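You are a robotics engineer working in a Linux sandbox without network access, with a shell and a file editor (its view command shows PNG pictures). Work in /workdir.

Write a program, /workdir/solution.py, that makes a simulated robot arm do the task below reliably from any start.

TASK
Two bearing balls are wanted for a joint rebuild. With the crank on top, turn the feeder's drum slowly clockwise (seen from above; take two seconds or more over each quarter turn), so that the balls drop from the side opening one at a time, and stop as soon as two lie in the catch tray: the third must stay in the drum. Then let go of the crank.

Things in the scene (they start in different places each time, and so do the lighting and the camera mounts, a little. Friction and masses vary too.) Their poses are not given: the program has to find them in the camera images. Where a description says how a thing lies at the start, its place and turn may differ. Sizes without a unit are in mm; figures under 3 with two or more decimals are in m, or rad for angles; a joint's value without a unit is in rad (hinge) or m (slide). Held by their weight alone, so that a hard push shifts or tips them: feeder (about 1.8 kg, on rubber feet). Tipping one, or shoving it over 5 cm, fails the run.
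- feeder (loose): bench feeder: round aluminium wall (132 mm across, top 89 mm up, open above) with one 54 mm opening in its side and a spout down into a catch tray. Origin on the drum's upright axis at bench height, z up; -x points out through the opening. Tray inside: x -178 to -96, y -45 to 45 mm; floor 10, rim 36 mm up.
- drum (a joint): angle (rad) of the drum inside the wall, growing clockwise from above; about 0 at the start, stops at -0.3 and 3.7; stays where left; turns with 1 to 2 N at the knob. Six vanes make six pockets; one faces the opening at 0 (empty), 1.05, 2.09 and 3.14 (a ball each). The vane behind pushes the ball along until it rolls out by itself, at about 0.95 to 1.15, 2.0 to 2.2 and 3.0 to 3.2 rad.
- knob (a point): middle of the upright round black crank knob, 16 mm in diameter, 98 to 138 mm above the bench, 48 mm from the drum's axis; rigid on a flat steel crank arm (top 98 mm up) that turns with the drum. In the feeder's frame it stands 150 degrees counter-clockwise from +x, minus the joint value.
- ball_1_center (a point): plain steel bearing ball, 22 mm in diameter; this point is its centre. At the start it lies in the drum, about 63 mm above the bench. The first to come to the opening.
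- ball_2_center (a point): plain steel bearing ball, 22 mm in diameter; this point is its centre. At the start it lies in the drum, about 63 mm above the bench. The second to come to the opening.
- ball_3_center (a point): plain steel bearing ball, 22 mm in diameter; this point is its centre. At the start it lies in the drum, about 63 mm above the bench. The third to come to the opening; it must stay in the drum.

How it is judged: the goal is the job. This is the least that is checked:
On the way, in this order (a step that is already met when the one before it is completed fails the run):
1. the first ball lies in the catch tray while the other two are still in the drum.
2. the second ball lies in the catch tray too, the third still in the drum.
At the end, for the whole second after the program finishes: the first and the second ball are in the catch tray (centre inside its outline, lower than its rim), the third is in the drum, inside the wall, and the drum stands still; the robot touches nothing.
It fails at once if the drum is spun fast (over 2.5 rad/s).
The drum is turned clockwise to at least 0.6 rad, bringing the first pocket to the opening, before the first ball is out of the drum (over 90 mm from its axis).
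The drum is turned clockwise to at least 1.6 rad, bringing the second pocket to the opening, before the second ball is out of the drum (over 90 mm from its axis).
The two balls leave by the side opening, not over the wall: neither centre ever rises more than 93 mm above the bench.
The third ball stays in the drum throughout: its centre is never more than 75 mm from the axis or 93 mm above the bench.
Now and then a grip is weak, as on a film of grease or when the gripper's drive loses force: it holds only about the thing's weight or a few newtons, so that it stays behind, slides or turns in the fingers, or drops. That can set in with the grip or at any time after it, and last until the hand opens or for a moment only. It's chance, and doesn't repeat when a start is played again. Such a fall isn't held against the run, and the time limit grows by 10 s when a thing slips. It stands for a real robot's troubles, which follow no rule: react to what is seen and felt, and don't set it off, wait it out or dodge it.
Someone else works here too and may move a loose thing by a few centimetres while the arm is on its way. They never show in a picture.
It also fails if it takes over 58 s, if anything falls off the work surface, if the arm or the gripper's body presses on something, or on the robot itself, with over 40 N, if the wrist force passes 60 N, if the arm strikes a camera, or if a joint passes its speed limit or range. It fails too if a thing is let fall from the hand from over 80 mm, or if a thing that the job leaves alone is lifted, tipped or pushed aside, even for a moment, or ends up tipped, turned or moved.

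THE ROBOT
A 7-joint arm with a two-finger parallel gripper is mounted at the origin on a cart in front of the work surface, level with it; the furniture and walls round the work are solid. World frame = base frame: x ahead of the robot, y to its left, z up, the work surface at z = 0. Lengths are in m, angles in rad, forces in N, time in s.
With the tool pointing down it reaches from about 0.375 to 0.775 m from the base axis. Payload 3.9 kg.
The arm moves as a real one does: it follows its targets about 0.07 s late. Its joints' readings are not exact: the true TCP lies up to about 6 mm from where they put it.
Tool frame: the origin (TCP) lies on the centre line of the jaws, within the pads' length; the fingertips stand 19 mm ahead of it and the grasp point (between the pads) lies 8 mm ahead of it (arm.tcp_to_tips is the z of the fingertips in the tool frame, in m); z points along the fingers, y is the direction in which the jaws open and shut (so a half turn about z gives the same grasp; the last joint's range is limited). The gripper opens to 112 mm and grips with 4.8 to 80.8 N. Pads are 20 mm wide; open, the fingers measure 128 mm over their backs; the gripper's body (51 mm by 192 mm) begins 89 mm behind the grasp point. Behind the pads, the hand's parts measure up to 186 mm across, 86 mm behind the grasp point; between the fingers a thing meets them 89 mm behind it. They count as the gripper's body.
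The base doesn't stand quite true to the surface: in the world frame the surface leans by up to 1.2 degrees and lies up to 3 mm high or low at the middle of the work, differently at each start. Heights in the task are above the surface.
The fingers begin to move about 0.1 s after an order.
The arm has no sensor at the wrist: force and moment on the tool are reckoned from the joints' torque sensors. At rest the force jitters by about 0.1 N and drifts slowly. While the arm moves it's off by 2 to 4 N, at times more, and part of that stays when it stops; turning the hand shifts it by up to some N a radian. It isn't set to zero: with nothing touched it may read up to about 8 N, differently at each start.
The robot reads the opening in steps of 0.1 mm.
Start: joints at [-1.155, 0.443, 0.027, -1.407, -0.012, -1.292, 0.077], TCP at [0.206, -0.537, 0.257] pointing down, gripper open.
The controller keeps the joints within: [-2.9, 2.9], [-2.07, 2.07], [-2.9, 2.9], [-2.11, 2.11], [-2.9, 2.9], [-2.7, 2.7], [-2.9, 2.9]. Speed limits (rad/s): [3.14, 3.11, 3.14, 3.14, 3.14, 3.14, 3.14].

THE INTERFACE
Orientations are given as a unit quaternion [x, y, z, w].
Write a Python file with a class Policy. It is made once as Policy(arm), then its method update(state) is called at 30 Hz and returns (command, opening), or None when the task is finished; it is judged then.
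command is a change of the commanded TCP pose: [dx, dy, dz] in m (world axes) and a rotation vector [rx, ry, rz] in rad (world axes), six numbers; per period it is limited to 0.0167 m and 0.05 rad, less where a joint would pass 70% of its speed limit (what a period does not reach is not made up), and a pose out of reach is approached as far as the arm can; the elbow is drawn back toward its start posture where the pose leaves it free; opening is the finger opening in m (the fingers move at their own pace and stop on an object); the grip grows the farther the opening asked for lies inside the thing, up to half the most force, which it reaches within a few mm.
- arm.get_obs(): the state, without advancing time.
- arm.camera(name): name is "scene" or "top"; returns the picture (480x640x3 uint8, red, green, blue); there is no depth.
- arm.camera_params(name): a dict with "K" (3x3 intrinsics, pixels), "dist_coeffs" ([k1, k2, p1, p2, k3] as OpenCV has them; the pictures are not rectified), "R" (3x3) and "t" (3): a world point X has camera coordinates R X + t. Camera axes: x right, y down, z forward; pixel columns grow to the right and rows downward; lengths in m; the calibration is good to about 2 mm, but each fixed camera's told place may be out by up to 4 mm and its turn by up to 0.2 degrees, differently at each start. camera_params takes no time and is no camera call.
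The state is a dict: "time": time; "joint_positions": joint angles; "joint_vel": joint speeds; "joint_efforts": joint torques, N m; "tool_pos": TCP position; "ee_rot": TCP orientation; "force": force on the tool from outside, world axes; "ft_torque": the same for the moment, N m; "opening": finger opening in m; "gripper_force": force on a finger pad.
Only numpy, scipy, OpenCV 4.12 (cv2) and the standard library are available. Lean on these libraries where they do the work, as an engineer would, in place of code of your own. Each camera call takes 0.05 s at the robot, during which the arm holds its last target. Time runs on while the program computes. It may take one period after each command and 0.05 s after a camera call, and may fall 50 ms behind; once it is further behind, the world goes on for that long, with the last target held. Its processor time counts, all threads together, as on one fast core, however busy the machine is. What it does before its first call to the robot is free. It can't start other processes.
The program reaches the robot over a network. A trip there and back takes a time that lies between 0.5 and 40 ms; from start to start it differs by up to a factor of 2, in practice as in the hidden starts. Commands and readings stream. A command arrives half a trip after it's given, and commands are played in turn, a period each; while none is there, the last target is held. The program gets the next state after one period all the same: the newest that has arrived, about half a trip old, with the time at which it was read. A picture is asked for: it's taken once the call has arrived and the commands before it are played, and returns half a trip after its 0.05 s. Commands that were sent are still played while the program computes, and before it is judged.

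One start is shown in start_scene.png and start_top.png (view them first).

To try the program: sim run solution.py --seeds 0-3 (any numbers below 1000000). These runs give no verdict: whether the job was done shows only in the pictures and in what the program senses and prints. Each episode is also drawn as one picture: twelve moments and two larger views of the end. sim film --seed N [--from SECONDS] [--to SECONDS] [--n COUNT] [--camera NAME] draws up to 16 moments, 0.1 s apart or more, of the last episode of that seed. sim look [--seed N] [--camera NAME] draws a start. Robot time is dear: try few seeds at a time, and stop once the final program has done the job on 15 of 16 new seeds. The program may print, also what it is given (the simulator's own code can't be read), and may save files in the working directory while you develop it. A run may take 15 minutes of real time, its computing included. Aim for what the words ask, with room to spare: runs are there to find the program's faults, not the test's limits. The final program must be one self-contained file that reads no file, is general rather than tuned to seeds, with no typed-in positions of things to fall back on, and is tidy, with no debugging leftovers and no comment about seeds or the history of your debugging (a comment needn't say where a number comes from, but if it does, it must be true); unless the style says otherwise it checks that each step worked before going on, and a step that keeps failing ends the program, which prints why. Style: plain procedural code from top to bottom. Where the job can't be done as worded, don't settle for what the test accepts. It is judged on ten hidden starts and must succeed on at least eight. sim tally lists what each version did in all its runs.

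View /workdir/start_scene.png

View /workdir/start_top.png

```bash
cd /workdir; ls -la; sim --help; sim run --help; sim look --help; sim film --help; python3 -V; nproc
```

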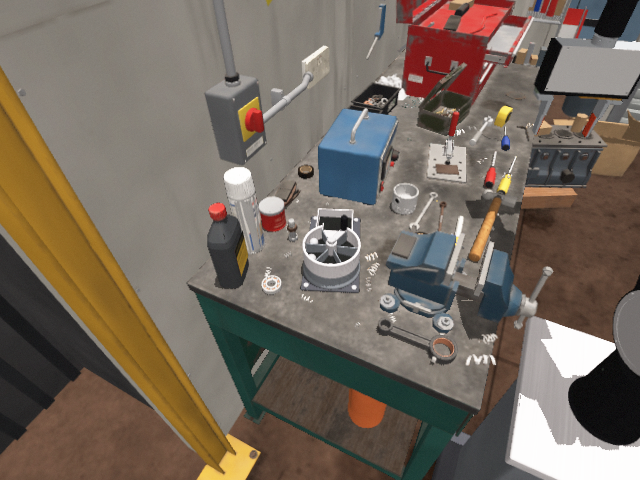

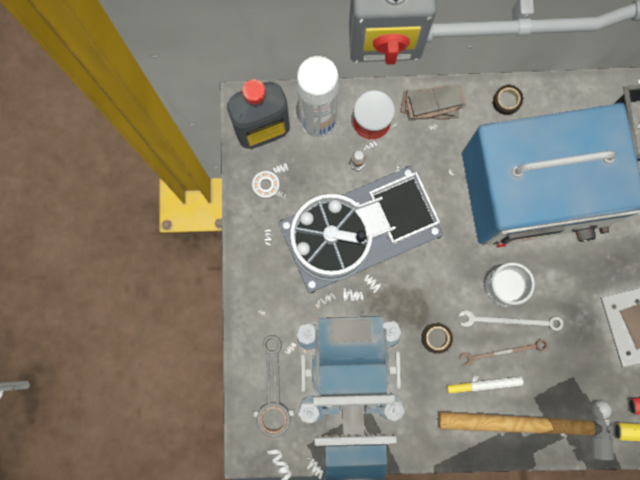

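```text
total 836
drwxr-xr-x  3 agent agent   4096 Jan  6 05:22 .
drwxr-xr-x 23 root  root    4096 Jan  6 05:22 ..
drwxr-xr-x  2 agent agent   4096 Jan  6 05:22 pics
-rw-r--r--  1 agent agent 473538 Jan  1  1970 start_scene.png
-rw-r--r--  1 agent agent 368558 Jan  1  1970 start_top.png
usage: sim [-h] {run,look,film,tally} ...

positional arguments:
  {run,look,film,tally}

options:
  -h, --help            show this help message and exit
usage: sim run [-h] [--seeds SEEDS] [--film] program

positional arguments:
  program

options:
  -h, --help     show this help message and exit
  --seeds SEEDS
  --film
usage: sim look [-h] [--seed SEED] [--camera CAMERA]

options:
  -h, --help       show this help message and exit
  --seed SEED
  --camera CAMERA
usage: sim film [-h] [--seed SEED] [--from START] [--to STOP] [--n N]
                [--camera CAMERA]

options:
  -h, --help       show this help message and exit
  --seed SEED
  --from START
  --to STOP
  --n N
  --camera CAMERA
Python 3.13.15
4
```

```bash
cd /workdir; for s in 1 2 3 4 5 6; do sim look --seed $s --camera top; done; ls -la . pics; sim tally
```

```text
picture: /workdir/pics/look_1.png
picture: /workdir/pics/look_2.png
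picture: /workdir/pics/look_3.png
picture: /workdir/pics/look_4.png
picture: /workdir/pics/look_5.png
picture: /workdir/pics/look_6.png
.:
total 836
drwxr-xr-x  3 agent agent   4096 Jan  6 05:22 .
drwxr-xr-x 23 root  root    4096 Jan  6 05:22 ..
drwxr-xr-x  2 agent agent   4096 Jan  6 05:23 pics
-rw-r--r--  1 agent agent 473538 Jan  1  1970 start_scene.png
-rw-r--r--  1 agent agent 368558 Jan  1  1970 start_top.png

pics:
total 2168
drwxr-xr-x 2 agent agent   4096 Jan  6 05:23 .
drwxr-xr-x 3 agent agent   4096 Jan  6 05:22 ..
-rw-r--r-- 1 agent agent 366597 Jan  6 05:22 look_1.png
-rw-r--r-- 1 agent agent 368080 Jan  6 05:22 look_2.png
-rw-r--r-- 1 agent agent 368135 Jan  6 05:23 look_3.png
-rw-r--r-- 1 agent agent 366107 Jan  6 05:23 look_4.png
-rw-r--r-- 1 agent agent 371806 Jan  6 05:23 look_5.png
-rw-r--r-- 1 agent agent 363809 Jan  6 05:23 look_6.png
no runs yet
```

```bash
cd /workdir; python3 -c "
import cv2,numpy as np
im=[cv2.imread(f'pics/look_{i}.png') for i in range(1,7)]
print(im[0].shape)
cv2.imwrite('m.png',np.vstack([np.hstack(im[:3]),np.hstack(im[3:])]))
a=cv2.imread('start_top.png')[150:310,260:460]
b=cv2.imread('start_scene.png')[190:310,270:400]
cv2.imwrite('z.png',np.hstack([cv2.resize(a,(1000,800),interpolation=cv2.INTER_CUBIC),cv2.resize(b,(866,800),interpolation=cv2.INTER_CUBIC)]))
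"
```

View /workdir/m.png

View /workdir/z.png

```text
(480, 640, 3)
```

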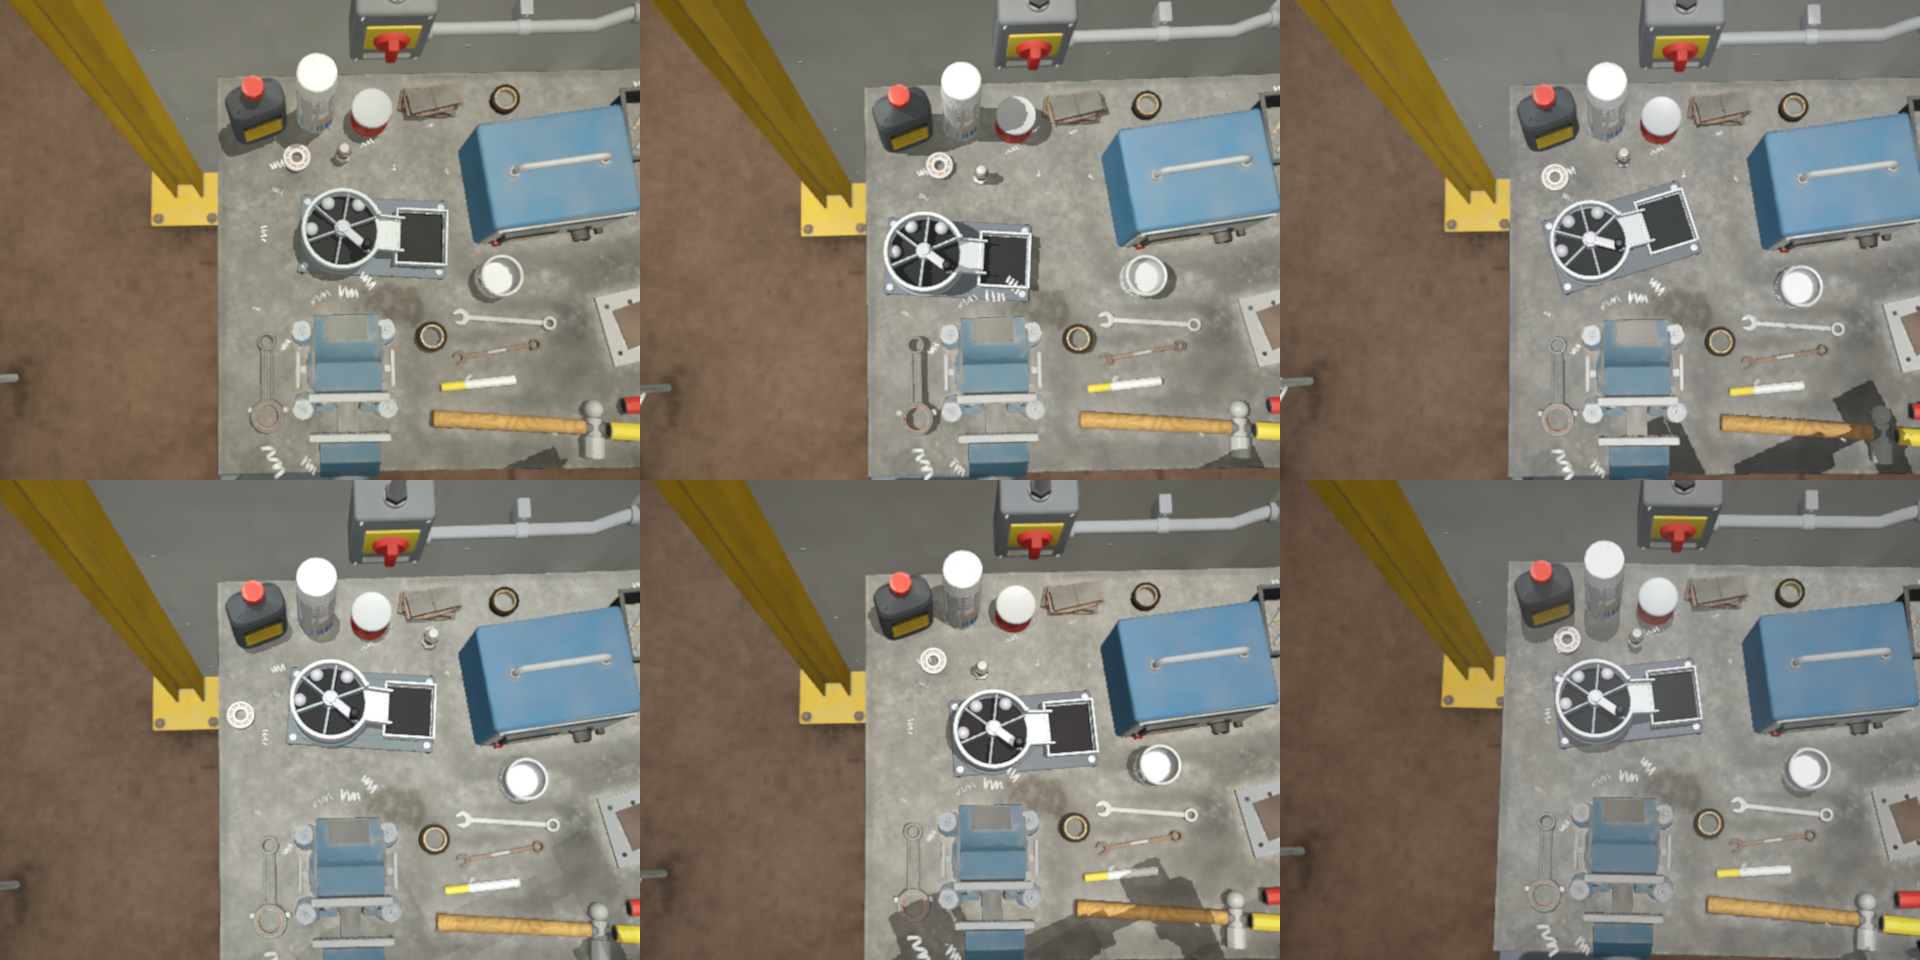

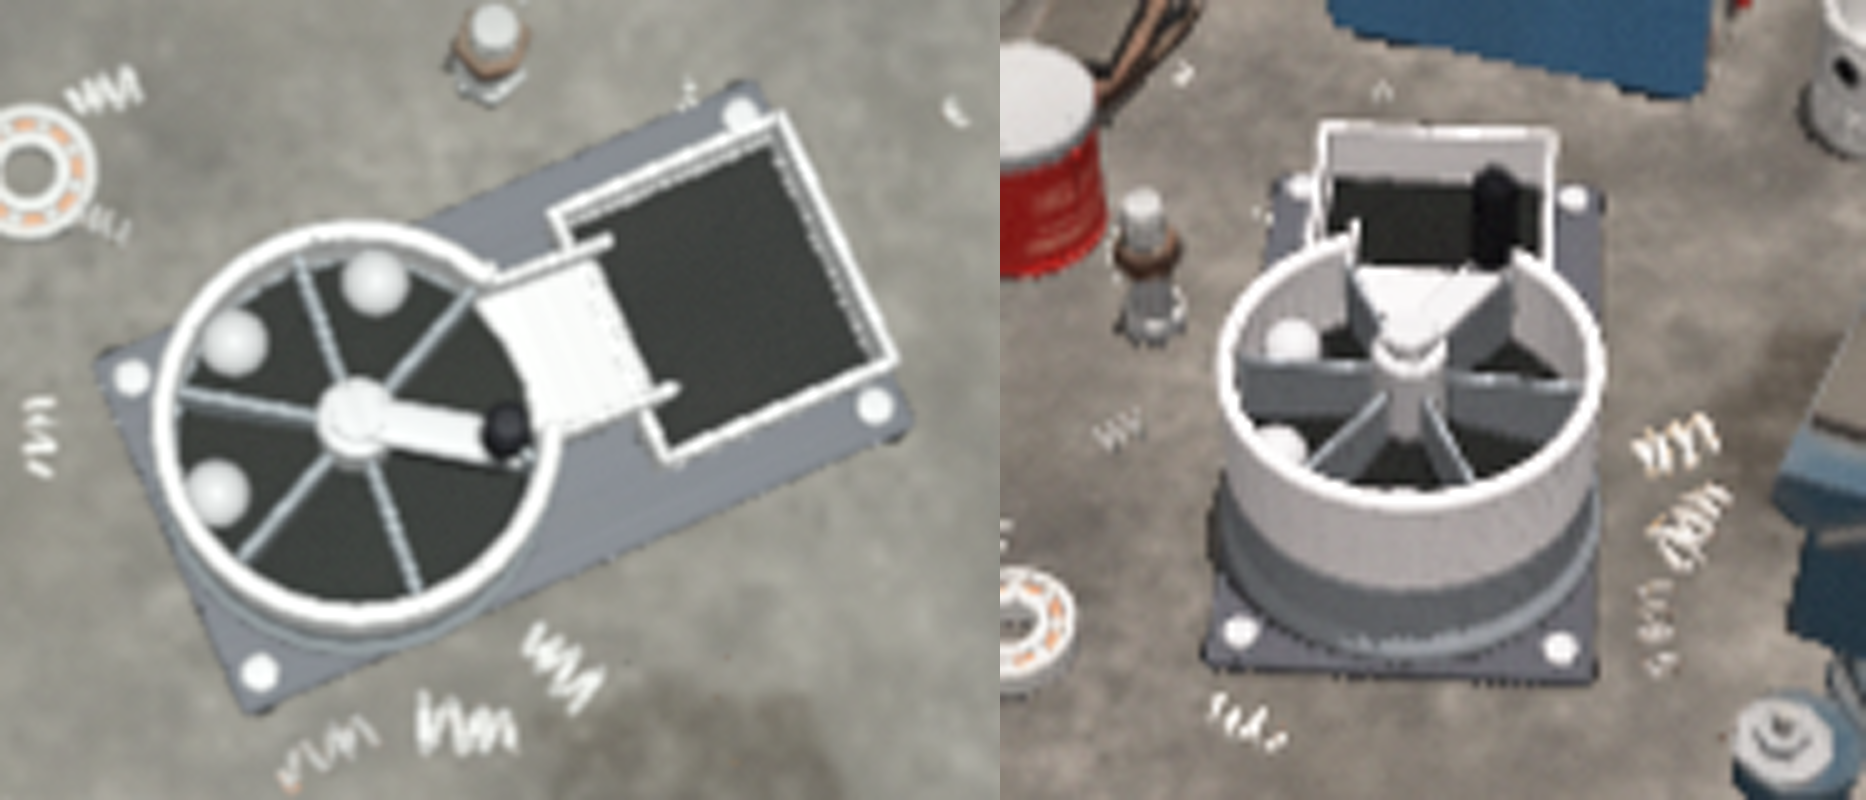

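```bash
cd /workdir; mkdir -p dev; cat > dev/probe.py <<'E'
import numpy as np, cv2, pickle, time
class Policy:
    def __init__(s, arm):
        s.arm=arm
        o=arm.get_obs(); print(o); print(arm.tcp_to_tips, [a for a in dir(arm) if not a.startswith('_')])
        d={n:(arm.camera(n),arm.camera_params(n)) for n in ('top','scene')}
        for n in d:
            p=d[n][1]; print(n,p, -np.array(p['R']).T@np.array(p['t']))
        pickle.dump(d,open('/workdir/dev/p_%d.pkl'%int(d['top'][0].sum()%100000),'wb'))
    def update(s,st): return None
E
sim run dev/probe.py --seeds 1-2; ls dev pics
```

```text
seed 1: ran (1.46 s)
  peaks (forces smoothed over 0.04 s; joint_speed as a share of its limit): {'wrist_N': 0.02, 'joint_speed': 0.0}
  printed:
    {'time': 0.0, 'joint_positions': array([-1.15511414,  0.44352978,  0.02747531, -1.40804162, -0.01209903,
           -1.29159641,  0.0769919 ]), 'joint_vel': array([-0.00164953, -0.00020071,  0.00204332,  0.00141411,  0.00137966,
            0.0011892 ,  0.000592  ]), 'joint_efforts': array([ 9.99539443e-01, -3.30785066e+01, -9.62196602e-01,  1.28599028e+01,
           -5.16364099e-01, -2.00501240e-01,  7.81914124e-03]), 'tool_pos': array([ 0.20612865, -0.53641295,  0.25682221]), 'ee_rot': array([ 8.24222299e-01, -5.66265926e-01, -5.68582524e-04, -4.23789832e-04]), 'force': array([-0.19646434, -1.96771561, -0.47527976]), 'ft_torque': array([-0.00413891, -0.00559747, -0.02325245]), 'gripper_force': 0.0, 'opening': 0.112112}
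    0.019 ['IKError', 'camera', 'camera_params', 'get_obs', 'tcp_to_tips']
    top {'K': array([[805.25757022,   0.        , 313.3518902 ],
           [  0.        , 805.25757022, 237.51010257],
           [  0.        ,   0.        ,   1.        ]]), 'dist_coeffs': array([0.06291413, 0.        , 0.        , 0.        , 0.        ]), 'R': array([[-0.01910469, -0.99979458,  0.00676872],
           [-0.99214351,  0.01812044, -0.1237857 ],
           [ 0.12363762, -0.00908043, -0.99228589]]), 't': array([-0.05139335,  0.59879611,  1.3279971 ])} [ 0.42891942 -0.05017445  1.39222304]
    scene {'K': array([[381.42632957,   0.        , 323.36901108],
           [  0.        , 381.42632957, 239.86074387],
           [  0.        ,   0.        ,   1.        ]]), 'dist_coeffs': array([-0.03267692,  0.        ,  0.        ,  0.        ,  0.        ]), 'R': array([[-0.87137841, -0.49046675,  0.01191746],
           [-0.37075228,  0.64239252, -0.67072692],
           [ 0.32131356, -0.58887539, -0.74160864]]), 't': array([0.52949344, 0.32109791, 0.68130188])} [0.3615254  0.45462994 0.71431815]
seed 2: ran (1.46 s)
  peaks (forces smoothed over 0.04 s; joint_speed as a share of its limit): {'wrist_N': 0.15, 'joint_speed': 0.0}
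  printed:
    {'time': 0.0, 'joint_positions': array([-1.15505806,  0.44352694,  0.02750709, -1.40801738, -0.01211079,
           -1.29158399,  0.07700493]), 'joint_vel': array([ 0.00119674,  0.0006409 ,  0.00113251, -0.00185892,  0.00059291,
            0.00113494,  0.0001748 ]), 'joint_efforts': array([-3.26448002e-01, -3.33273623e+01, -1.72975900e+00,  1.85539106e+01,
           -9.47361386e-01,  2.58314730e-02, -8.95468680e-03]), 'tool_pos': array([ 0.20617817, -0.53641256,  0.25683194]), 'ee_rot': array([ 8.24243468e-01, -5.66235137e-01, -5.50804398e-04, -4.14706865e-04]), 'force': array([-0.10465981,  0.01207682, -1.74514252]), 'ft_torque': array([ 0.03460778, -0.12579125, -0.00702108]), 'gripper_force': 0.0, 'opening': 0.112112}
    0.019 ['IKError', 'camera', 'camera_params', 'get_obs', 'tcp_to_tips']
    top {'K': array([[805.25757022,   0.        , 313.3518902 ],
           [  0.        , 805.25757022, 237.51010257],
           [  0.        ,   0.        ,   1.        ]]), 'dist_coeffs': array([0.06291413, 0.        , 0.        , 0.        , 0.        ]), 'R': array([[-0.02874782, -0.99936855, -0.020882  ],
           [-0.98625169,  0.03175906, -0.16216957],
           [ 0.16273036,  0.01593289, -0.98654193]]), 't': array([-0.0372391 ,  0.61195745,  1.33378101])} [ 0.38542687 -0.07790177  1.41429414]
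    scene {'K': array([[381.42632957,   0.        , 323.36901108],
           [  0.        , 381.42632957, 239.86074387],
           [  0.        ,   0.        ,   1.        ]]), 'dist_coeffs': array([-0.03267692,  0.        ,  0.        ,  0.        ,  0.        ]), 'R': array([[-0.88001958, -0.47487498, -0.00769978],
           [-0.34914326,  0.65783904, -0.66734308],
           [ 0.32196975, -0.58458665, -0.74471063]]), 't': array([0.49550572, 0.31724731, 0.68005541])} [0.32786223 0.42415692 0.72197257]
2 run
dev:
p_206.pkl
p_50879.pkl
probe.py

pics:
look_1.png
look_2.png
look_3.png
look_4.png
look_5.png
look_6.png
```

```bash
cd /workdir; cat > dev/rect.py <<'E'
import pickle,cv2,numpy as np
d=pickle.load(open('dev/p_206.pkl','rb')); d2=pickle.load(open('dev/p_50879.pkl','rb'))
def proj(p,X):
    return cv2.projectPoints(X.reshape(-1,3),cv2.Rodrigues(p['R'])[0],p['t'],p['K'],p['dist_coeffs'])[0].reshape(X.shape[:-1]+(2,))
def ray(p,uv):
    n=cv2.undistortPoints(np.array([[uv]],float),p['K'],p['dist_coeffs']).ravel()
    return -p['R'].T@p['t'], p['R'].T@np.r_[n,1]
def back(p,uv,z):
    o,v=ray(p,uv); return o+v*(z-o[2])/v[2]
if d['top'][1]['t'][0]>-0.045: d,d2=d2,d
c=back(d['top'][1],(341,228),.089); print(c)
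rows=[]
for n in ('top','scene'):
    row=[]
    for z in (.089,.036):
        u,v=np.meshgrid(np.arange(-100,200,1/3),np.arange(-100,100,1/3))
        X=np.dstack([c[0]-v/1000,c[1]-u/1000,np.full(u.shape,z)])
        m=proj(d[n][1],X).astype(np.float32)
        im=cv2.remap(d[n][0],m,None,cv2.INTER_CUBIC)[...,::-1].copy()
        cv2.circle(im,(300,300),198,(0,0,255),1)
        row.append(im)
    rows.append(np.hstack(row))
cv2.imwrite('z.png',np.vstack(rows))
cv2.imwrite('m.png',np.hstack([cv2.resize(d[n][0][...,::-1],None,fx=1.5,fy=1.5) for n in d]))
E
python3 dev/rect.py
```

View /workdir/z.png

View /workdir/m.png

```text
[ 0.60612816 -0.10755965  0.089     ]
```

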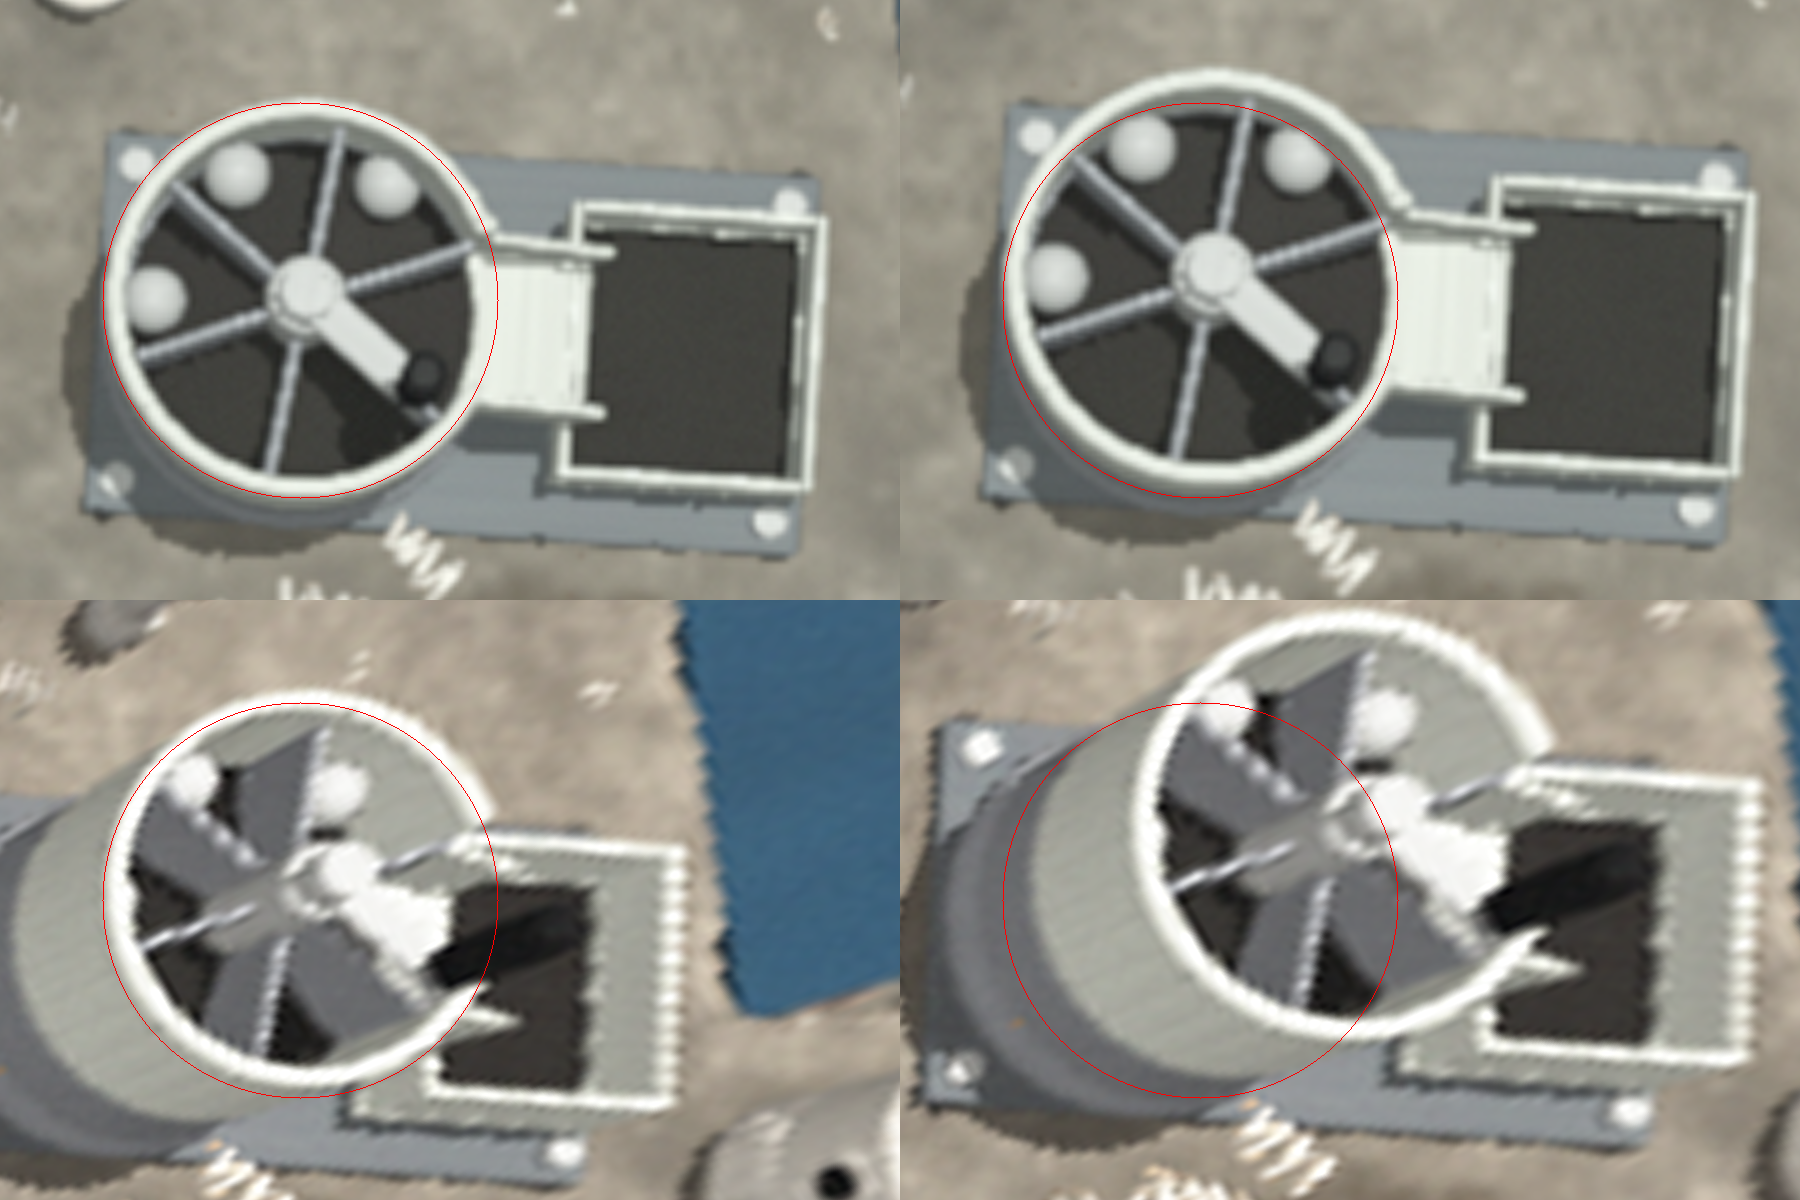

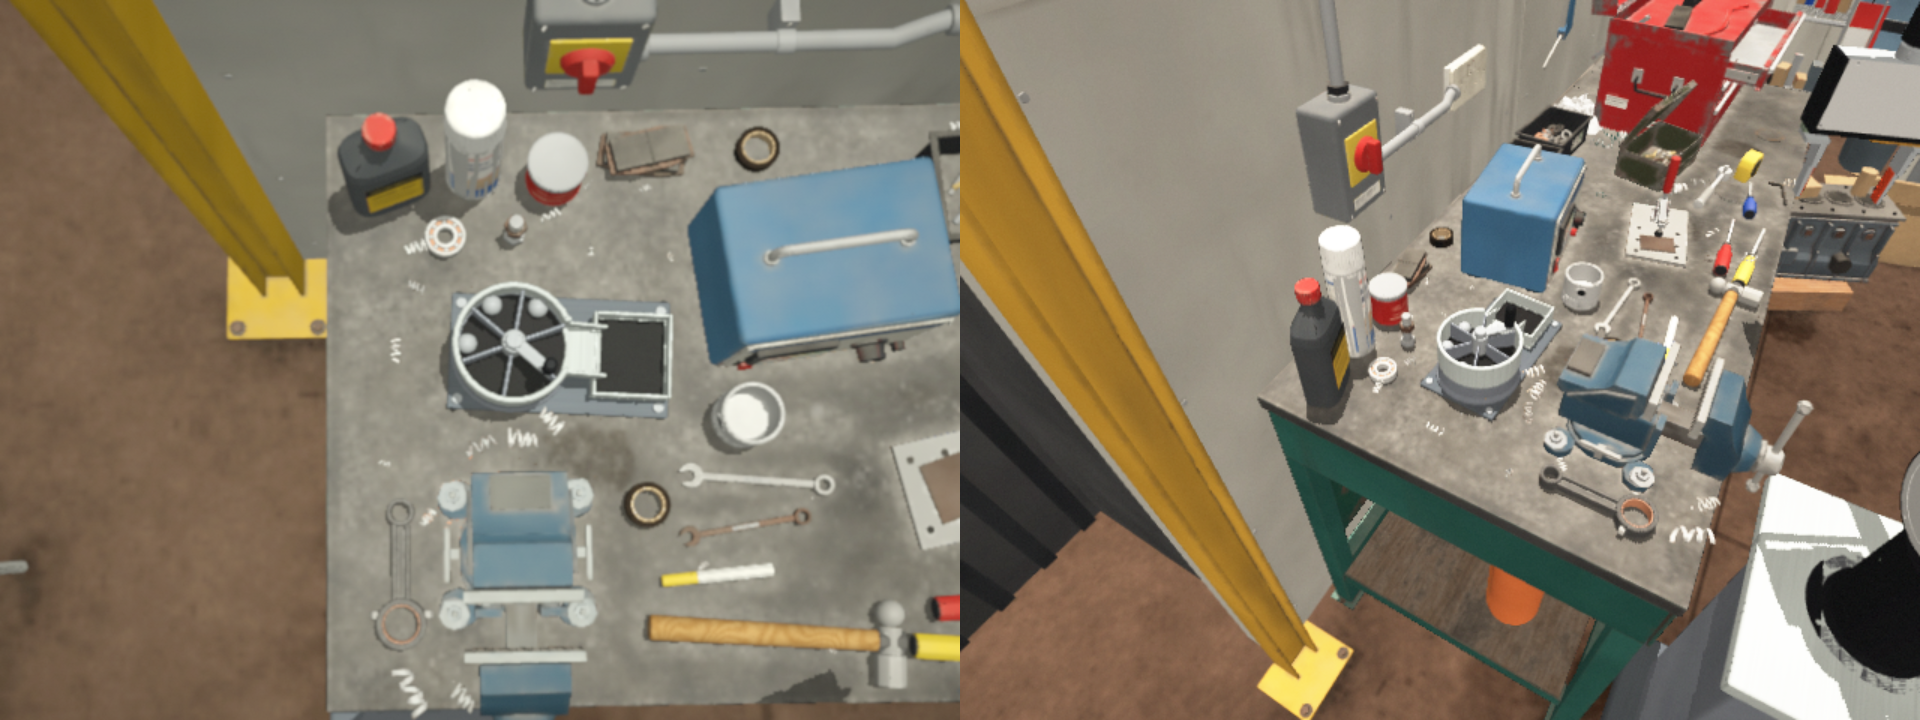

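```bash
cd /workdir; cat > solution.py <<'E'
"""Crank two bearing balls out of a drum feeder into its catch tray.

The top camera finds the feeder and the crank, the jaws feel for the knob, and
the hand leads the knob round its circle while the camera watches the tray.
A feeder pose is (x, y, yaw) in the world; lengths are in m, angles in rad.
"""
from types import SimpleNamespace

import cv2
import numpy as np
from scipy.ndimage import map_coordinates
from scipy.optimize import minimize
from scipy.spatial.transform import Rotation

# The feeder, in its own frame.
RIM_RADIUS, RIM_Z = 0.063, 0.089
VANE_Z, CRANK_Z = 0.086, 0.098
CRANK_RADIUS, CRANK_AT_ZERO = 0.048, np.radians(150)
KNOB_WIDTH, KNOB_TOP = 0.016, 0.138
TRAY_FAR, TRAY_NEAR, TRAY_HALF, TRAY_RIM_Z = -0.178, -0.096, 0.045, 0.036
TRAY_BALL_Z, DRUM_BALL_Z = 0.021, 0.063

# Drum angles.
FIRST_BALL_OUT = 1.35       # the first ball has left, the second is still held
SECOND_BALL_DUE = 2.0       # from here on the drum is inched, watching the tray
LAST_ANGLE = 2.5            # well short of the third ball's 3.0
INCH = 0.06

# The hand.
PERIOD = 1 / 30
TRAVEL_TIP_Z = 0.25
HOVER_TIP_Z = KNOB_TOP + 0.025
GRIP_TIP_Z = CRANK_Z + 0.016
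WIDE_OPENING = 0.056
SQUEEZE = 0.001             # how far inside the knob the jaws are sent
FEEL_SPEED = 0.012          # m/s of opening
FEEL_FORCE = 0.6
TURN_SPEED = 0.5            # rad/s at the peak; a quarter turn in 2 s is 0.79
YIELD_FORCE = 4.0           # the hand gives way to loads above this
YIELD_RATE = 0.002          # m/s per N
STOP_FORCE = 15.0

MIN_CONTRAST = 25           # grey levels by which a fitted edge must stand out
MOVED = 0.004
ATTEMPTS = 4


class StepFailed(Exception):
    """A step's check did not pass; the text says why."""


def unit(angle):
    return np.array([np.cos(angle), np.sin(angle), 0.0])


def wrap(angle, period=2 * np.pi):
    return (angle + period / 2) % period - period / 2


# ---------------------------------------------------------------- seeing

def take_picture(arm, name):
    grey = cv2.cvtColor(arm.camera(name), cv2.COLOR_RGB2GRAY).astype(np.float32)
    return SimpleNamespace(grey=grey, **arm.camera_params(name))


def brightness(view, points, pose=(0.0, 0.0, 0.0)):
    """Grey values at points (..., 3) given in the frame at pose."""
    turn = Rotation.from_euler("z", pose[2]).as_matrix()
    world = points.reshape(-1, 3) @ turn.T + [pose[0], pose[1], 0.0]
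    pixels = cv2.projectPoints(world, cv2.Rodrigues(view.R)[0], view.t, view.K, view.dist_coeffs)[0]
    values = map_coordinates(view.grey, pixels[:, 0, ::-1].T, order=1, mode="nearest")
    return values.reshape(points.shape[:-1])


def level_grid(xs, ys, z):
    return np.stack(np.broadcast_arrays(xs[:, None], ys[None, :], z), axis=-1)


def ridge(points, across):
    """A thin bright edge: its points, and those just to either side of them."""
    return np.stack([points, points + 0.005 * across, points - 0.005 * across])


def rim_ridge():
    out = np.array([unit(a) for a in np.radians(np.linspace(-150, 150, 61))])
    return ridge(RIM_RADIUS * out + [0, 0, RIM_Z], out)


def tray_ridge():
    x, y, z = TRAY_FAR - 0.0015, TRAY_HALF + 0.0015, TRAY_RIM_Z
    sides = [ridge(np.linspace([x, s, z], [TRAY_NEAR, s, z], 14), unit(np.pi / 2)) for s in (y, -y)]
    return np.hstack(sides + [ridge(np.linspace([x, -y, z], [x, y, z], 14), unit(0))])


def vane_ridge():
    radii = np.linspace(0.022, 0.050, 8)[:, None]
    return np.hstack([ridge(radii * unit(a) + [0, 0, VANE_Z], unit(a + np.pi / 2))
                      for a in np.arange(6) * np.pi / 3])


def contrast(view, edges, pose):
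    middle, left, right = brightness(view, edges, pose)
    return np.mean(middle - (left + right) / 2)


def refine(score, start, steps):
    """The parameters near start that give the highest score."""
    simplex = np.vstack([np.zeros(len(steps)), np.eye(len(steps))])
    best = minimize(lambda p: -score(start + p * steps), simplex[0], method="Nelder-Mead",
                    options={"initial_simplex": simplex, "xatol": 0.03, "fatol": 0.1})
    return start + best.x * steps


def ring_candidates(view):
    """The places within reach that look most like the wall's bright rim."""
    cell = 0.003
    xs, ys = np.arange(0.25, 0.90, cell), np.arange(-0.55, 0.55, cell)
    plan = brightness(view, level_grid(xs, ys, RIM_Z))
    offsets = np.arange(-26, 27) * cell
    off_rim = np.abs(np.hypot(offsets[:, None], offsets) - RIM_RADIUS)
    on, beside = off_rim < 0.002, (off_rim > 0.004) & (off_rim < 0.009)
    response = cv2.filter2D(plan, -1, on / on.sum() - beside / beside.sum())
    peaks = np.argwhere(response == cv2.dilate(response, np.ones((11, 11))))
    strongest = np.argsort(-response[tuple(peaks.T)])[:3]
    return [(xs[i], ys[j]) for i, j in peaks[strongest]]


def fit_feeder(view, guess):
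    edges = np.hstack([rim_ridge(), tray_ridge()])
    return refine(lambda p: contrast(view, edges, p), np.array(guess), np.array([0.002, 0.002, 0.02]))


def find_feeder(view):
    rim, tray = rim_ridge(), tray_ridge()
    edges = np.hstack([rim, tray])
    guesses = [(x, y, yaw) for x, y in ring_candidates(view) for yaw in np.radians(np.arange(0, 360, 2))]
    pose = fit_feeder(view, max(guesses, key=lambda p: contrast(view, edges, p)))
    if min(contrast(view, rim, pose), contrast(view, tray, pose)) < MIN_CONTRAST:
        raise StepFailed("the feeder is not to be seen")
    return pose


def find_drum_angle(view, pose):
    """The vanes give the angle to a sixth of a turn; the crank lies over one of them."""
    vanes = vane_ridge()
    vane = max(np.radians(np.arange(0, 60, 0.5)), key=lambda a: contrast(view, vanes, (*pose[:2], a)))
    crank_arm = level_grid(np.linspace(0.018, 0.032, 6), np.array([-0.005, 0.005]), CRANK_Z)
    crank = max(vane + np.arange(6) * np.pi / 3,
                key=lambda a: brightness(view, crank_arm, (*pose[:2], a)).mean())
    if contrast(view, vanes, (*pose[:2], vane)) < MIN_CONTRAST:
        raise StepFailed("the drum's vanes are not to be seen")
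    return wrap(pose[2] + CRANK_AT_ZERO - crank - np.pi / 2) + np.pi / 2


def find_rim(view, pose):
    """Where this camera places the drum's axis, and how clearly it sees the rim there."""
    rim = rim_ridge()
    shifts = np.arange(-0.015, 0.016, 0.003)
    starts = [pose[:2] + (dx, dy) for dx in shifts for dy in shifts]

    def score(xy):
        return contrast(view, rim, (*xy, pose[2]))

    axis = refine(score, max(starts, key=score), np.array([0.002, 0.002]))
    return axis, score(axis)


def count_balls(plan, inside):
    """Ball-sized bright spots on a dark floor, in a plan view with 1 mm cells."""
    floor = np.percentile(plan[inside], 25)
    bright = (plan > floor + 45) & inside
    depth = cv2.distanceTransform(np.pad(bright, 1).astype(np.uint8), cv2.DIST_L2, cv2.DIST_MASK_PRECISE)
    count = 0
    while depth.max() > 7:
        _, radius, _, centre = cv2.minMaxLoc(depth)
        count += radius < 14
        cv2.circle(depth, centre, int(radius) + 6, 0, -1)
    return count


def balls_in_tray(view, pose):
    grid = level_grid(np.arange(TRAY_FAR, TRAY_NEAR, 0.001), np.arange(-TRAY_HALF, TRAY_HALF, 0.001), TRAY_BALL_Z)
    return count_balls(brightness(view, grid, pose), np.ones(grid.shape[:2], bool))


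def balls_in_drum(view, pose):
    span = np.arange(-0.06, 0.06, 0.001)
    grid = level_grid(span, span, DRUM_BALL_Z)
    radius = np.hypot(grid[..., 0], grid[..., 1])
    return count_balls(brightness(view, grid, pose), (radius > 0.036) & (radius < 0.059))


def survey(arm):
    """All that the cameras tell of the feeder while the arm is out of their way."""
    top, scene = take_picture(arm, "top"), take_picture(arm, "scene")
    pose = find_feeder(top)
    scene_axis, clearness = find_rim(scene, pose)
    if clearness < MIN_CONTRAST:
        raise StepFailed("the two cameras disagree about the feeder")
    feeder = SimpleNamespace(pose=pose, scene_axis=scene_axis, angle=find_drum_angle(top, pose),
                             in_tray=balls_in_tray(top, pose), in_drum=balls_in_drum(top, pose))
    print(f"feeder at {pose.round(3)}, drum at {feeder.angle:.2f} rad, "
          f"balls: {feeder.in_tray} in the tray, {feeder.in_drum} in the drum")
    return feeder


def check_unmoved(arm, feeder):
    """The scene camera sees the rim even while the hand is above it."""
    axis, clearness = find_rim(take_picture(arm, "scene"), feeder.pose)
    if clearness < MIN_CONTRAST or np.linalg.norm(axis - feeder.scene_axis) > MOVED:
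        raise StepFailed("the feeder has moved")


# ---------------------------------------------------------------- moving
# These are generators that yield one command per period. hand holds the newest
# state and the commanded position, yaw (of the tool's x axis) and opening.

def tool_yaw(state):
    x_axis = Rotation.from_quat(state["ee_rot"]).apply([1, 0, 0])
    return np.arctan2(x_axis[1], x_axis[0])


def send(hand, pos, yaw):
    command = np.r_[pos - hand.pos, 0.0, 0.0, yaw - hand.yaw]
    hand.pos, hand.yaw = np.array(pos), yaw
    yield command, hand.opening


def hold(hand, seconds):
    """Stand still; returns the mean force."""
    forces = []
    for _ in range(round(seconds / PERIOD)):
        yield from send(hand, hand.pos, hand.yaw)
        forces.append(hand.state["force"])
    return np.mean(forces, axis=0)


def ramp(seconds):
    """Smooth progress from 0 to 1, a value per period; its peak rate is pi/2 of the mean."""
    steps = int(np.ceil(max(seconds, 0.2) / PERIOD))
    return (1 - np.cos(np.linspace(0, np.pi, steps + 1)[1:])) / 2


def move(hand, pos, yaw, speed, force_limit=np.inf):
    start, start_yaw, rest = hand.pos, hand.yaw, hand.state["force"]
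    seconds = np.pi / 2 * max(np.linalg.norm(pos - start) / speed, abs(yaw - start_yaw) / 1.4)
    for s in ramp(seconds):
        yield from send(hand, start + s * (pos - start), start_yaw + s * (yaw - start_yaw))
        if np.linalg.norm(hand.state["force"] - rest) > force_limit:
            raise StepFailed("the hand met something on its way")


def check_arrived(hand):
    """Make up for any part of a long move that the controller left out."""
    pos, yaw = hand.pos, hand.yaw
    for _ in range(3):
        yield from hold(hand, 0.3)
        miss, yaw_miss = pos - hand.state["tool_pos"], wrap(yaw - tool_yaw(hand.state))
        if np.linalg.norm(miss) < 0.002 and abs(yaw_miss) < 0.02:
            return
        hand.pos, hand.yaw = pos - miss, yaw - yaw_miss
        yield from move(hand, pos, yaw, 0.1)
    raise StepFailed("the arm cannot reach the crank")


# ---------------------------------------------------------------- the job

def approach(arm, hand, feeder):
    """Put the open jaws round the knob, their line along the crank."""
    crank = feeder.pose[2] + CRANK_AT_ZERO - feeder.angle
    axis = (feeder.pose[:2] + feeder.scene_axis) / 2
    knob = np.r_[axis, arm.tcp_to_tips] + CRANK_RADIUS * unit(crank)
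    # The last joint is mid-range when the tool's x axis points away from the base.
    half_sweep = (LAST_ANGLE - feeder.angle) / 2
    bearing = np.arctan2(knob[1], knob[0])
    yaw = bearing + wrap(crank - half_sweep - bearing, np.pi) + half_sweep - np.pi / 2

    hand.opening = WIDE_OPENING
    yield from move(hand, knob + [0, 0, TRAVEL_TIP_Z], yaw, 0.4)
    yield from move(hand, knob + [0, 0, HOVER_TIP_Z], yaw, 0.2, STOP_FORCE)
    yield from check_arrived(hand)
    check_unmoved(arm, feeder)
    yield from move(hand, knob + [0, 0, GRIP_TIP_Z], yaw, 0.06, STOP_FORCE / 2)
    check_unmoved(arm, feeder)


def centre_on_knob(hand):
    """Close the jaws until one touches the knob, then put their middle on it."""
    across = unit(hand.yaw + np.pi / 2)
    yield from hold(hand, 0.3)
    rest = yield from hold(hand, 0.2)
    push = 0.0
    while abs(push) < FEEL_FORCE and hand.state["gripper_force"] < 2 * FEEL_FORCE:
        if hand.state["opening"] < KNOB_WIDTH - 0.004:
            raise StepFailed("the knob is not between the jaws")
        hand.opening -= FEEL_SPEED * PERIOD
        yield from send(hand, hand.pos, hand.yaw)
        push = (hand.state["force"] - rest) @ across
        rest = rest + 0.05 * (hand.state["force"] - rest)
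    offset = np.sign(push) * max(hand.state["opening"] - KNOB_WIDTH, 0.0) / 2
    print(f"knob felt {1000 * offset:+.1f} mm from the jaws' middle")
    hand.opening = hand.state["opening"] + 0.004
    yield from move(hand, hand.pos + offset * across, hand.yaw, 0.04)


def grip_knob(hand):
    """Grip with the jaws across the crank, so that a pad's face pushes the knob round."""
    yield from centre_on_knob(hand)
    hand.opening = WIDE_OPENING - 0.01
    yield from hold(hand, 0.3)
    yield from move(hand, hand.pos, hand.yaw + np.pi / 2, 0.1, STOP_FORCE)
    yield from centre_on_knob(hand)
    free_force = yield from hold(hand, 0.2)
    while hand.opening > KNOB_WIDTH - SQUEEZE:
        hand.opening = max(hand.opening - 0.001, KNOB_WIDTH - SQUEEZE)
        yield from send(hand, hand.pos, hand.yaw)
    yield from hold(hand, 0.4)
    if not knob_in_jaws(hand):
        raise StepFailed("the jaws closed without the knob")
    return free_force


def knob_in_jaws(hand):
    return -SQUEEZE / 2 < hand.state["opening"] - KNOB_WIDTH < 0.004


def turn_drum(hand, feeder, goal, free_force):
    """Lead the knob round to a drum angle, giving way to loads that do not turn it."""
    start = feeder.angle
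    for s in ramp(np.pi / 2 * (goal - start) / TURN_SPEED):
        turn = start + s * (goal - start) - feeder.angle
        crank = feeder.pose[2] + CRANK_AT_ZERO - feeder.angle
        step = CRANK_RADIUS * (unit(crank - turn) - unit(crank))
        load = hand.state["force"] - free_force
        if np.linalg.norm(load) > STOP_FORCE:
            raise StepFailed("the crank resists")
        if not knob_in_jaws(hand):
            raise StepFailed("the knob slipped from the jaws")
        for direction in (unit(crank), np.array([0.0, 0.0, 1.0])):
            part = load @ direction
            step += direction * (part - np.clip(part, -YIELD_FORCE, YIELD_FORCE)) * YIELD_RATE * PERIOD
        feeder.angle += turn
        yield from send(hand, hand.pos + step, hand.yaw - turn)


def watch_tray(arm, hand, feeder):
    yield from hold(hand, 0.5)
    count = balls_in_tray(take_picture(arm, "top"), feeder.pose)
    print(f"drum at {feeder.angle:.2f} rad: {count} in the tray")
    return count


def feed_balls(arm, hand, feeder, free_force):
    if feeder.in_tray == 0 and feeder.angle < FIRST_BALL_OUT:
        yield from turn_drum(hand, feeder, FIRST_BALL_OUT, free_force)
        if (yield from watch_tray(arm, hand, feeder)) == 0:
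            raise StepFailed("the first ball is not seen in the tray")
    while feeder.angle < LAST_ANGLE:
        yield from turn_drum(hand, feeder, max(feeder.angle + INCH, SECOND_BALL_DUE), free_force)
        if (yield from watch_tray(arm, hand, feeder)) >= 2:
            return
    raise StepFailed("the second ball is not seen in the tray")


def withdraw(arm, hand, home):
    """Let go, rise and get out of the cameras' way."""
    hand.opening = WIDE_OPENING
    yield from hold(hand, 0.5)
    height = TRAVEL_TIP_Z + arm.tcp_to_tips
    yield from move(hand, np.r_[hand.pos[:2], height], hand.yaw, 0.25)
    yield from move(hand, np.r_[home[:2], height], hand.yaw, 0.4)
    yield from hold(hand, 0.2)


def run_job(arm, hand):
    home = hand.pos
    for attempt in range(ATTEMPTS + 1):
        try:
            feeder = survey(arm)
            if feeder.in_tray >= 2:
                print("done" if (feeder.in_tray, feeder.in_drum) == (2, 1) else "stopped: wrong ball count")
                return
            if attempt == ATTEMPTS or feeder.angle > LAST_ANGLE:
                break
            yield from approach(arm, hand, feeder)
            free_force = yield from grip_knob(hand)
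            yield from feed_balls(arm, hand, feeder, free_force)
        except StepFailed as failure:
            print(f"attempt {attempt + 1}: {failure}")
        yield from withdraw(arm, hand, home)
    print("giving up: two balls could not be brought into the tray")


class Policy:
    def __init__(self, arm):
        state = arm.get_obs()
        self.hand = SimpleNamespace(state=state, pos=np.array(state["tool_pos"]),
                                    yaw=tool_yaw(state), opening=state["opening"])
        self.commands = run_job(arm, self.hand)

    def update(self, state):
        self.hand.state = state
        return next(self.commands, None)
E
cat > dev/off.py <<'E'
import sys,pickle,glob,time; sys.path.insert(0,'/workdir')
import solution as S, numpy as np
class A:
    def __init__(s,d): s.d=d
    def camera(s,n): return s.d[n][0]
    def camera_params(s,n): return s.d[n][1]
for f in glob.glob('dev/p_*.pkl'):
    a=A(pickle.load(open(f,'rb'))); t=time.process_time(); fe=S.survey(a); print(time.process_time()-t,fe)
    v=S.take_picture(a,'top'); t=time.process_time(); print(S.contrast(v,S.rim_ridge(),fe.pose),S.contrast(v,S.tray_ridge(),fe.pose),S.contrast(v,S.vane_ridge(),(*fe.pose[:2],fe.pose[2]+S.CRANK_AT_ZERO-fe.angle)),S.find_rim(S.take_picture(a,'scene'),fe.pose),time.process_time()-t)
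E
python3 dev/off.py
```

```text
feeder at [ 0.607 -0.109  1.502], drum at 0.13 rad, balls: 0 in the tray, 3 in the drum
0.2519239 namespace(pose=array([ 0.60700975, -0.10933258,  1.50189709]), scene_axis=array([ 0.61059936, -0.11006061]), angle=np.float64(0.13181362818712294), in_tray=0, in_drum=3)
106.83052 88.354675 85.35589 (array([ 0.61059936, -0.11006061]), np.float32(91.41632)) 0.01508239499999986
feeder at [ 0.584 -0.005  1.49 ], drum at 0.08 rad, balls: 1 in the tray, 3 in the drum
0.24633055599999998 namespace(pose=array([ 0.58413823, -0.00536484,  1.48969591]), scene_axis=array([5.77646424e-01, 3.55526928e-04]), angle=np.float64(0.07597921166838173), in_tray=1, in_drum=3)
111.58622 100.87694 100.52679 (array([5.77646424e-01, 3.55526928e-04]), np.float32(98.29144)) 0.015471655000000029
```

```bash
cd /workdir; cat > dev/off2.py <<'E'
exec(open('dev/off.py').read().split('for f in')[0])
import cv2
rows=[]
for f in glob.glob('dev/p_*.pkl'):
    a=A(pickle.load(open(f,'rb'))); fe=S.survey(a); v=S.take_picture(a,'top')
    p=S.brightness(v,S.level_grid(np.arange(-.19,.07,.001),np.arange(-.06,.06,.001),.021),fe.pose).T
    rows.append(cv2.resize(p,None,fx=5,fy=5,interpolation=cv2.INTER_NEAREST))
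cv2.imwrite('z.png',np.vstack(rows))
E
python3 dev/off2.py
```

View /workdir/z.png

```text
feeder at [ 0.607 -0.109  1.502], drum at 0.13 rad, balls: 0 in the tray, 3 in the drum
feeder at [ 0.584 -0.005  1.49 ], drum at 0.08 rad, balls: 1 in the tray, 3 in the drum
[ WARN:0@0.564] global loadsave.cpp:1063 imwrite_ Unsupported depth image for selected encoder is fallbacked to CV_8U.
```

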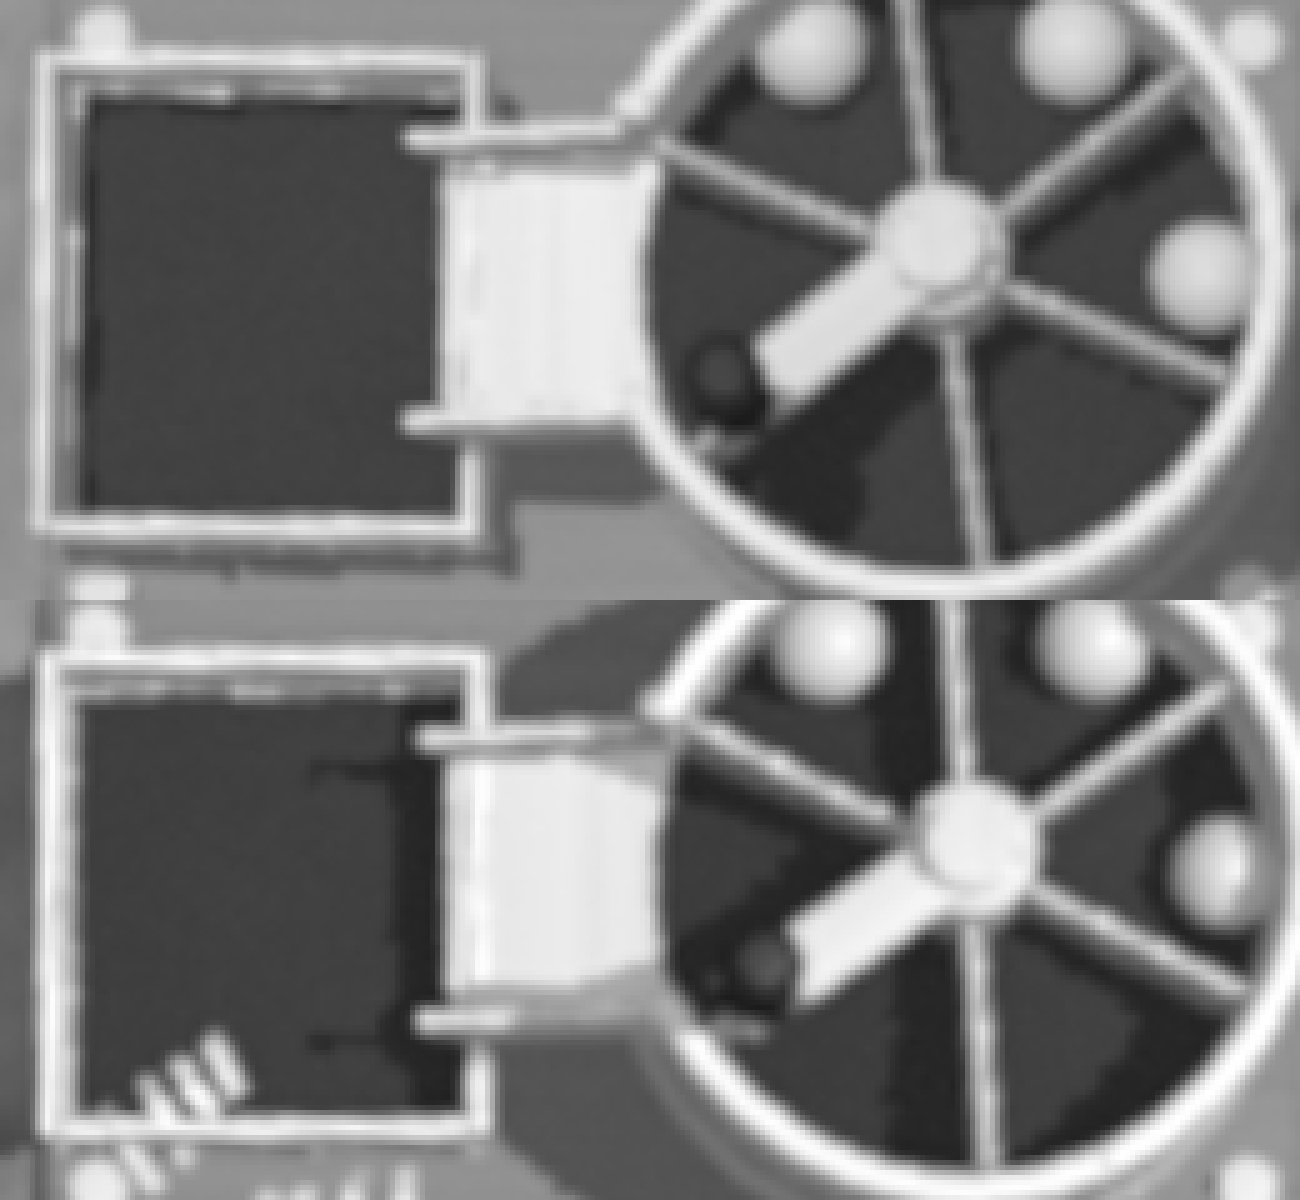

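```bash
cd /workdir; python3 - <<'E'
s=open('solution.py').read()
s=s.replace('''    bright = (plan > floor + 45) & inside
''','''    grooves = cv2.morphologyEx(plan, cv2.MORPH_BLACKHAT, np.ones((7, 7)))  # swarf has them, a ball has none
    bright = (plan > floor + 45) & (grooves < 20) & inside
''')
open('solution.py','w').write(s)
E
python3 dev/off.py | grep feeder
cat > dev/mk.py <<'E'
import sys
s=open('/workdir/solution.py').read()
extra=open(sys.argv[1]).read() if len(sys.argv)>1 else ''
s+='''
import pickle
_P=Policy
class _Arm:
    def __init__(s,a): s.a=a; s.pics=[]; s.tcp_to_tips=a.tcp_to_tips; s.t=0
    def get_obs(s): return s.a.get_obs()
    def camera_params(s,n): return s.a.camera_params(n)
    def camera(s,n):
        im=s.a.camera(n); s.pics.append((s.t,n,im,s.a.camera_params(n))); return im
class Policy(_P):
    def __init__(s,arm):
        s.arm=_Arm(arm); s.log=[]; _P.__init__(s,s.arm)
    def update(s,st):
        s.arm.t=st['time']; r=_P.update(s,st)
        s.log.append(dict(st,cpos=s.hand.pos,cyaw=s.hand.yaw,cop=s.hand.opening))
        if r is None:
            name='/workdir/dev/r_%d.pkl'%(abs(s.arm.pics[0][3]['t'][0])*1e6); print(name)
            pickle.dump((s.log,s.arm.pics),open(name,'wb'))
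        return r
'''+extra
open('/workdir/dev/logged.py','w').write(s)
E
python3 dev/mk.py; sim run dev/logged.py --seeds 1-2; python3 -c "import matplotlib"
```

```text
feeder at [ 0.607 -0.109  1.502], drum at 0.13 rad, balls: 0 in the tray, 3 in the drum
feeder at [ 0.584 -0.005  1.49 ], drum at 0.08 rad, balls: 0 in the tray, 3 in the drum
seed 1: stopped at 58.00 s: out of time (58.0 s, 0.57 s of it while the program computed)
  peaks (forces smoothed over 0.04 s; joint_speed as a share of its limit): {'wrist_N': 7.03, 'joint_speed': 0.68}
  printed:
    feeder at [ 0.607 -0.109  1.502], drum at 0.13 rad, balls: 0 in the tray, 3 in the drum
    knob felt -19.6 mm from the jaws' middle
    knob felt -15.0 mm from the jaws' middle
    attempt 1: the jaws closed without the knob
    feeder at [ 0.602 -0.114  1.514], drum at -0.10 rad, balls: 0 in the tray, 3 in the drum
    knob felt +0.6 mm from the jaws' middle
    knob felt -1.0 mm from the jaws' middle
    attempt 2: the jaws closed without the knob
    feeder at [ 0.602 -0.113  1.515], drum at -0.09 rad, balls: 0 in the tray, 3 in the drum
    knob felt +0.6 mm from the jaws' middle
    knob felt +12.2 mm from the jaws' middle
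    attempt 3: the jaws closed without the knob
    feeder at [ 0.602 -0.114  1.515], drum at 0.18 rad, balls: 0 in the tray, 3 in the drum
    knob felt +20.0 mm from the jaws' middle
seed 2: stopped at 58.00 s: out of time (58.0 s, 0.56 s of it while the program computed)
  peaks (forces smoothed over 0.04 s; joint_speed as a share of its limit): {'wrist_N': 8.25, 'joint_speed': 0.63}
  printed:
    feeder at [ 0.584 -0.005  1.49 ], drum at 0.08 rad, balls: 0 in the tray, 3 in the drum
    knob felt -19.3 mm from the jaws' middle
    knob felt +4.5 mm from the jaws' middle
    attempt 1: the jaws closed without the knob
    feeder at [ 0.581 -0.008  1.496], drum at 0.19 rad, balls: 0 in the tray, 3 in the drum
    knob felt -1.5 mm from the jaws' middle
    knob felt -0.0 mm from the jaws' middle
    attempt 2: the jaws closed without the knob
    feeder at [ 0.581 -0.008  1.496], drum at 0.19 rad, balls: 0 in the tray, 3 in the drum
    knob felt -11.5 mm from the jaws' middle
    knob felt -0.0 mm from the jaws' middle
    attempt 3: the jaws closed without the knob
    feeder at [ 0.581 -0.008  1.496], drum at 0.19 rad, balls: 0 in the tray, 3 in the drum
seed 1 drawn, picture: /workdir/pics/film_4_1.png
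seed 2 drawn, picture: /workdir/pics/film_4_2.png
2 run
Traceback (most recent call last):
  File "<string>", line 1, in <module>
    import matplotlib
ModuleNotFoundError: No module named 'matplotlib'
```

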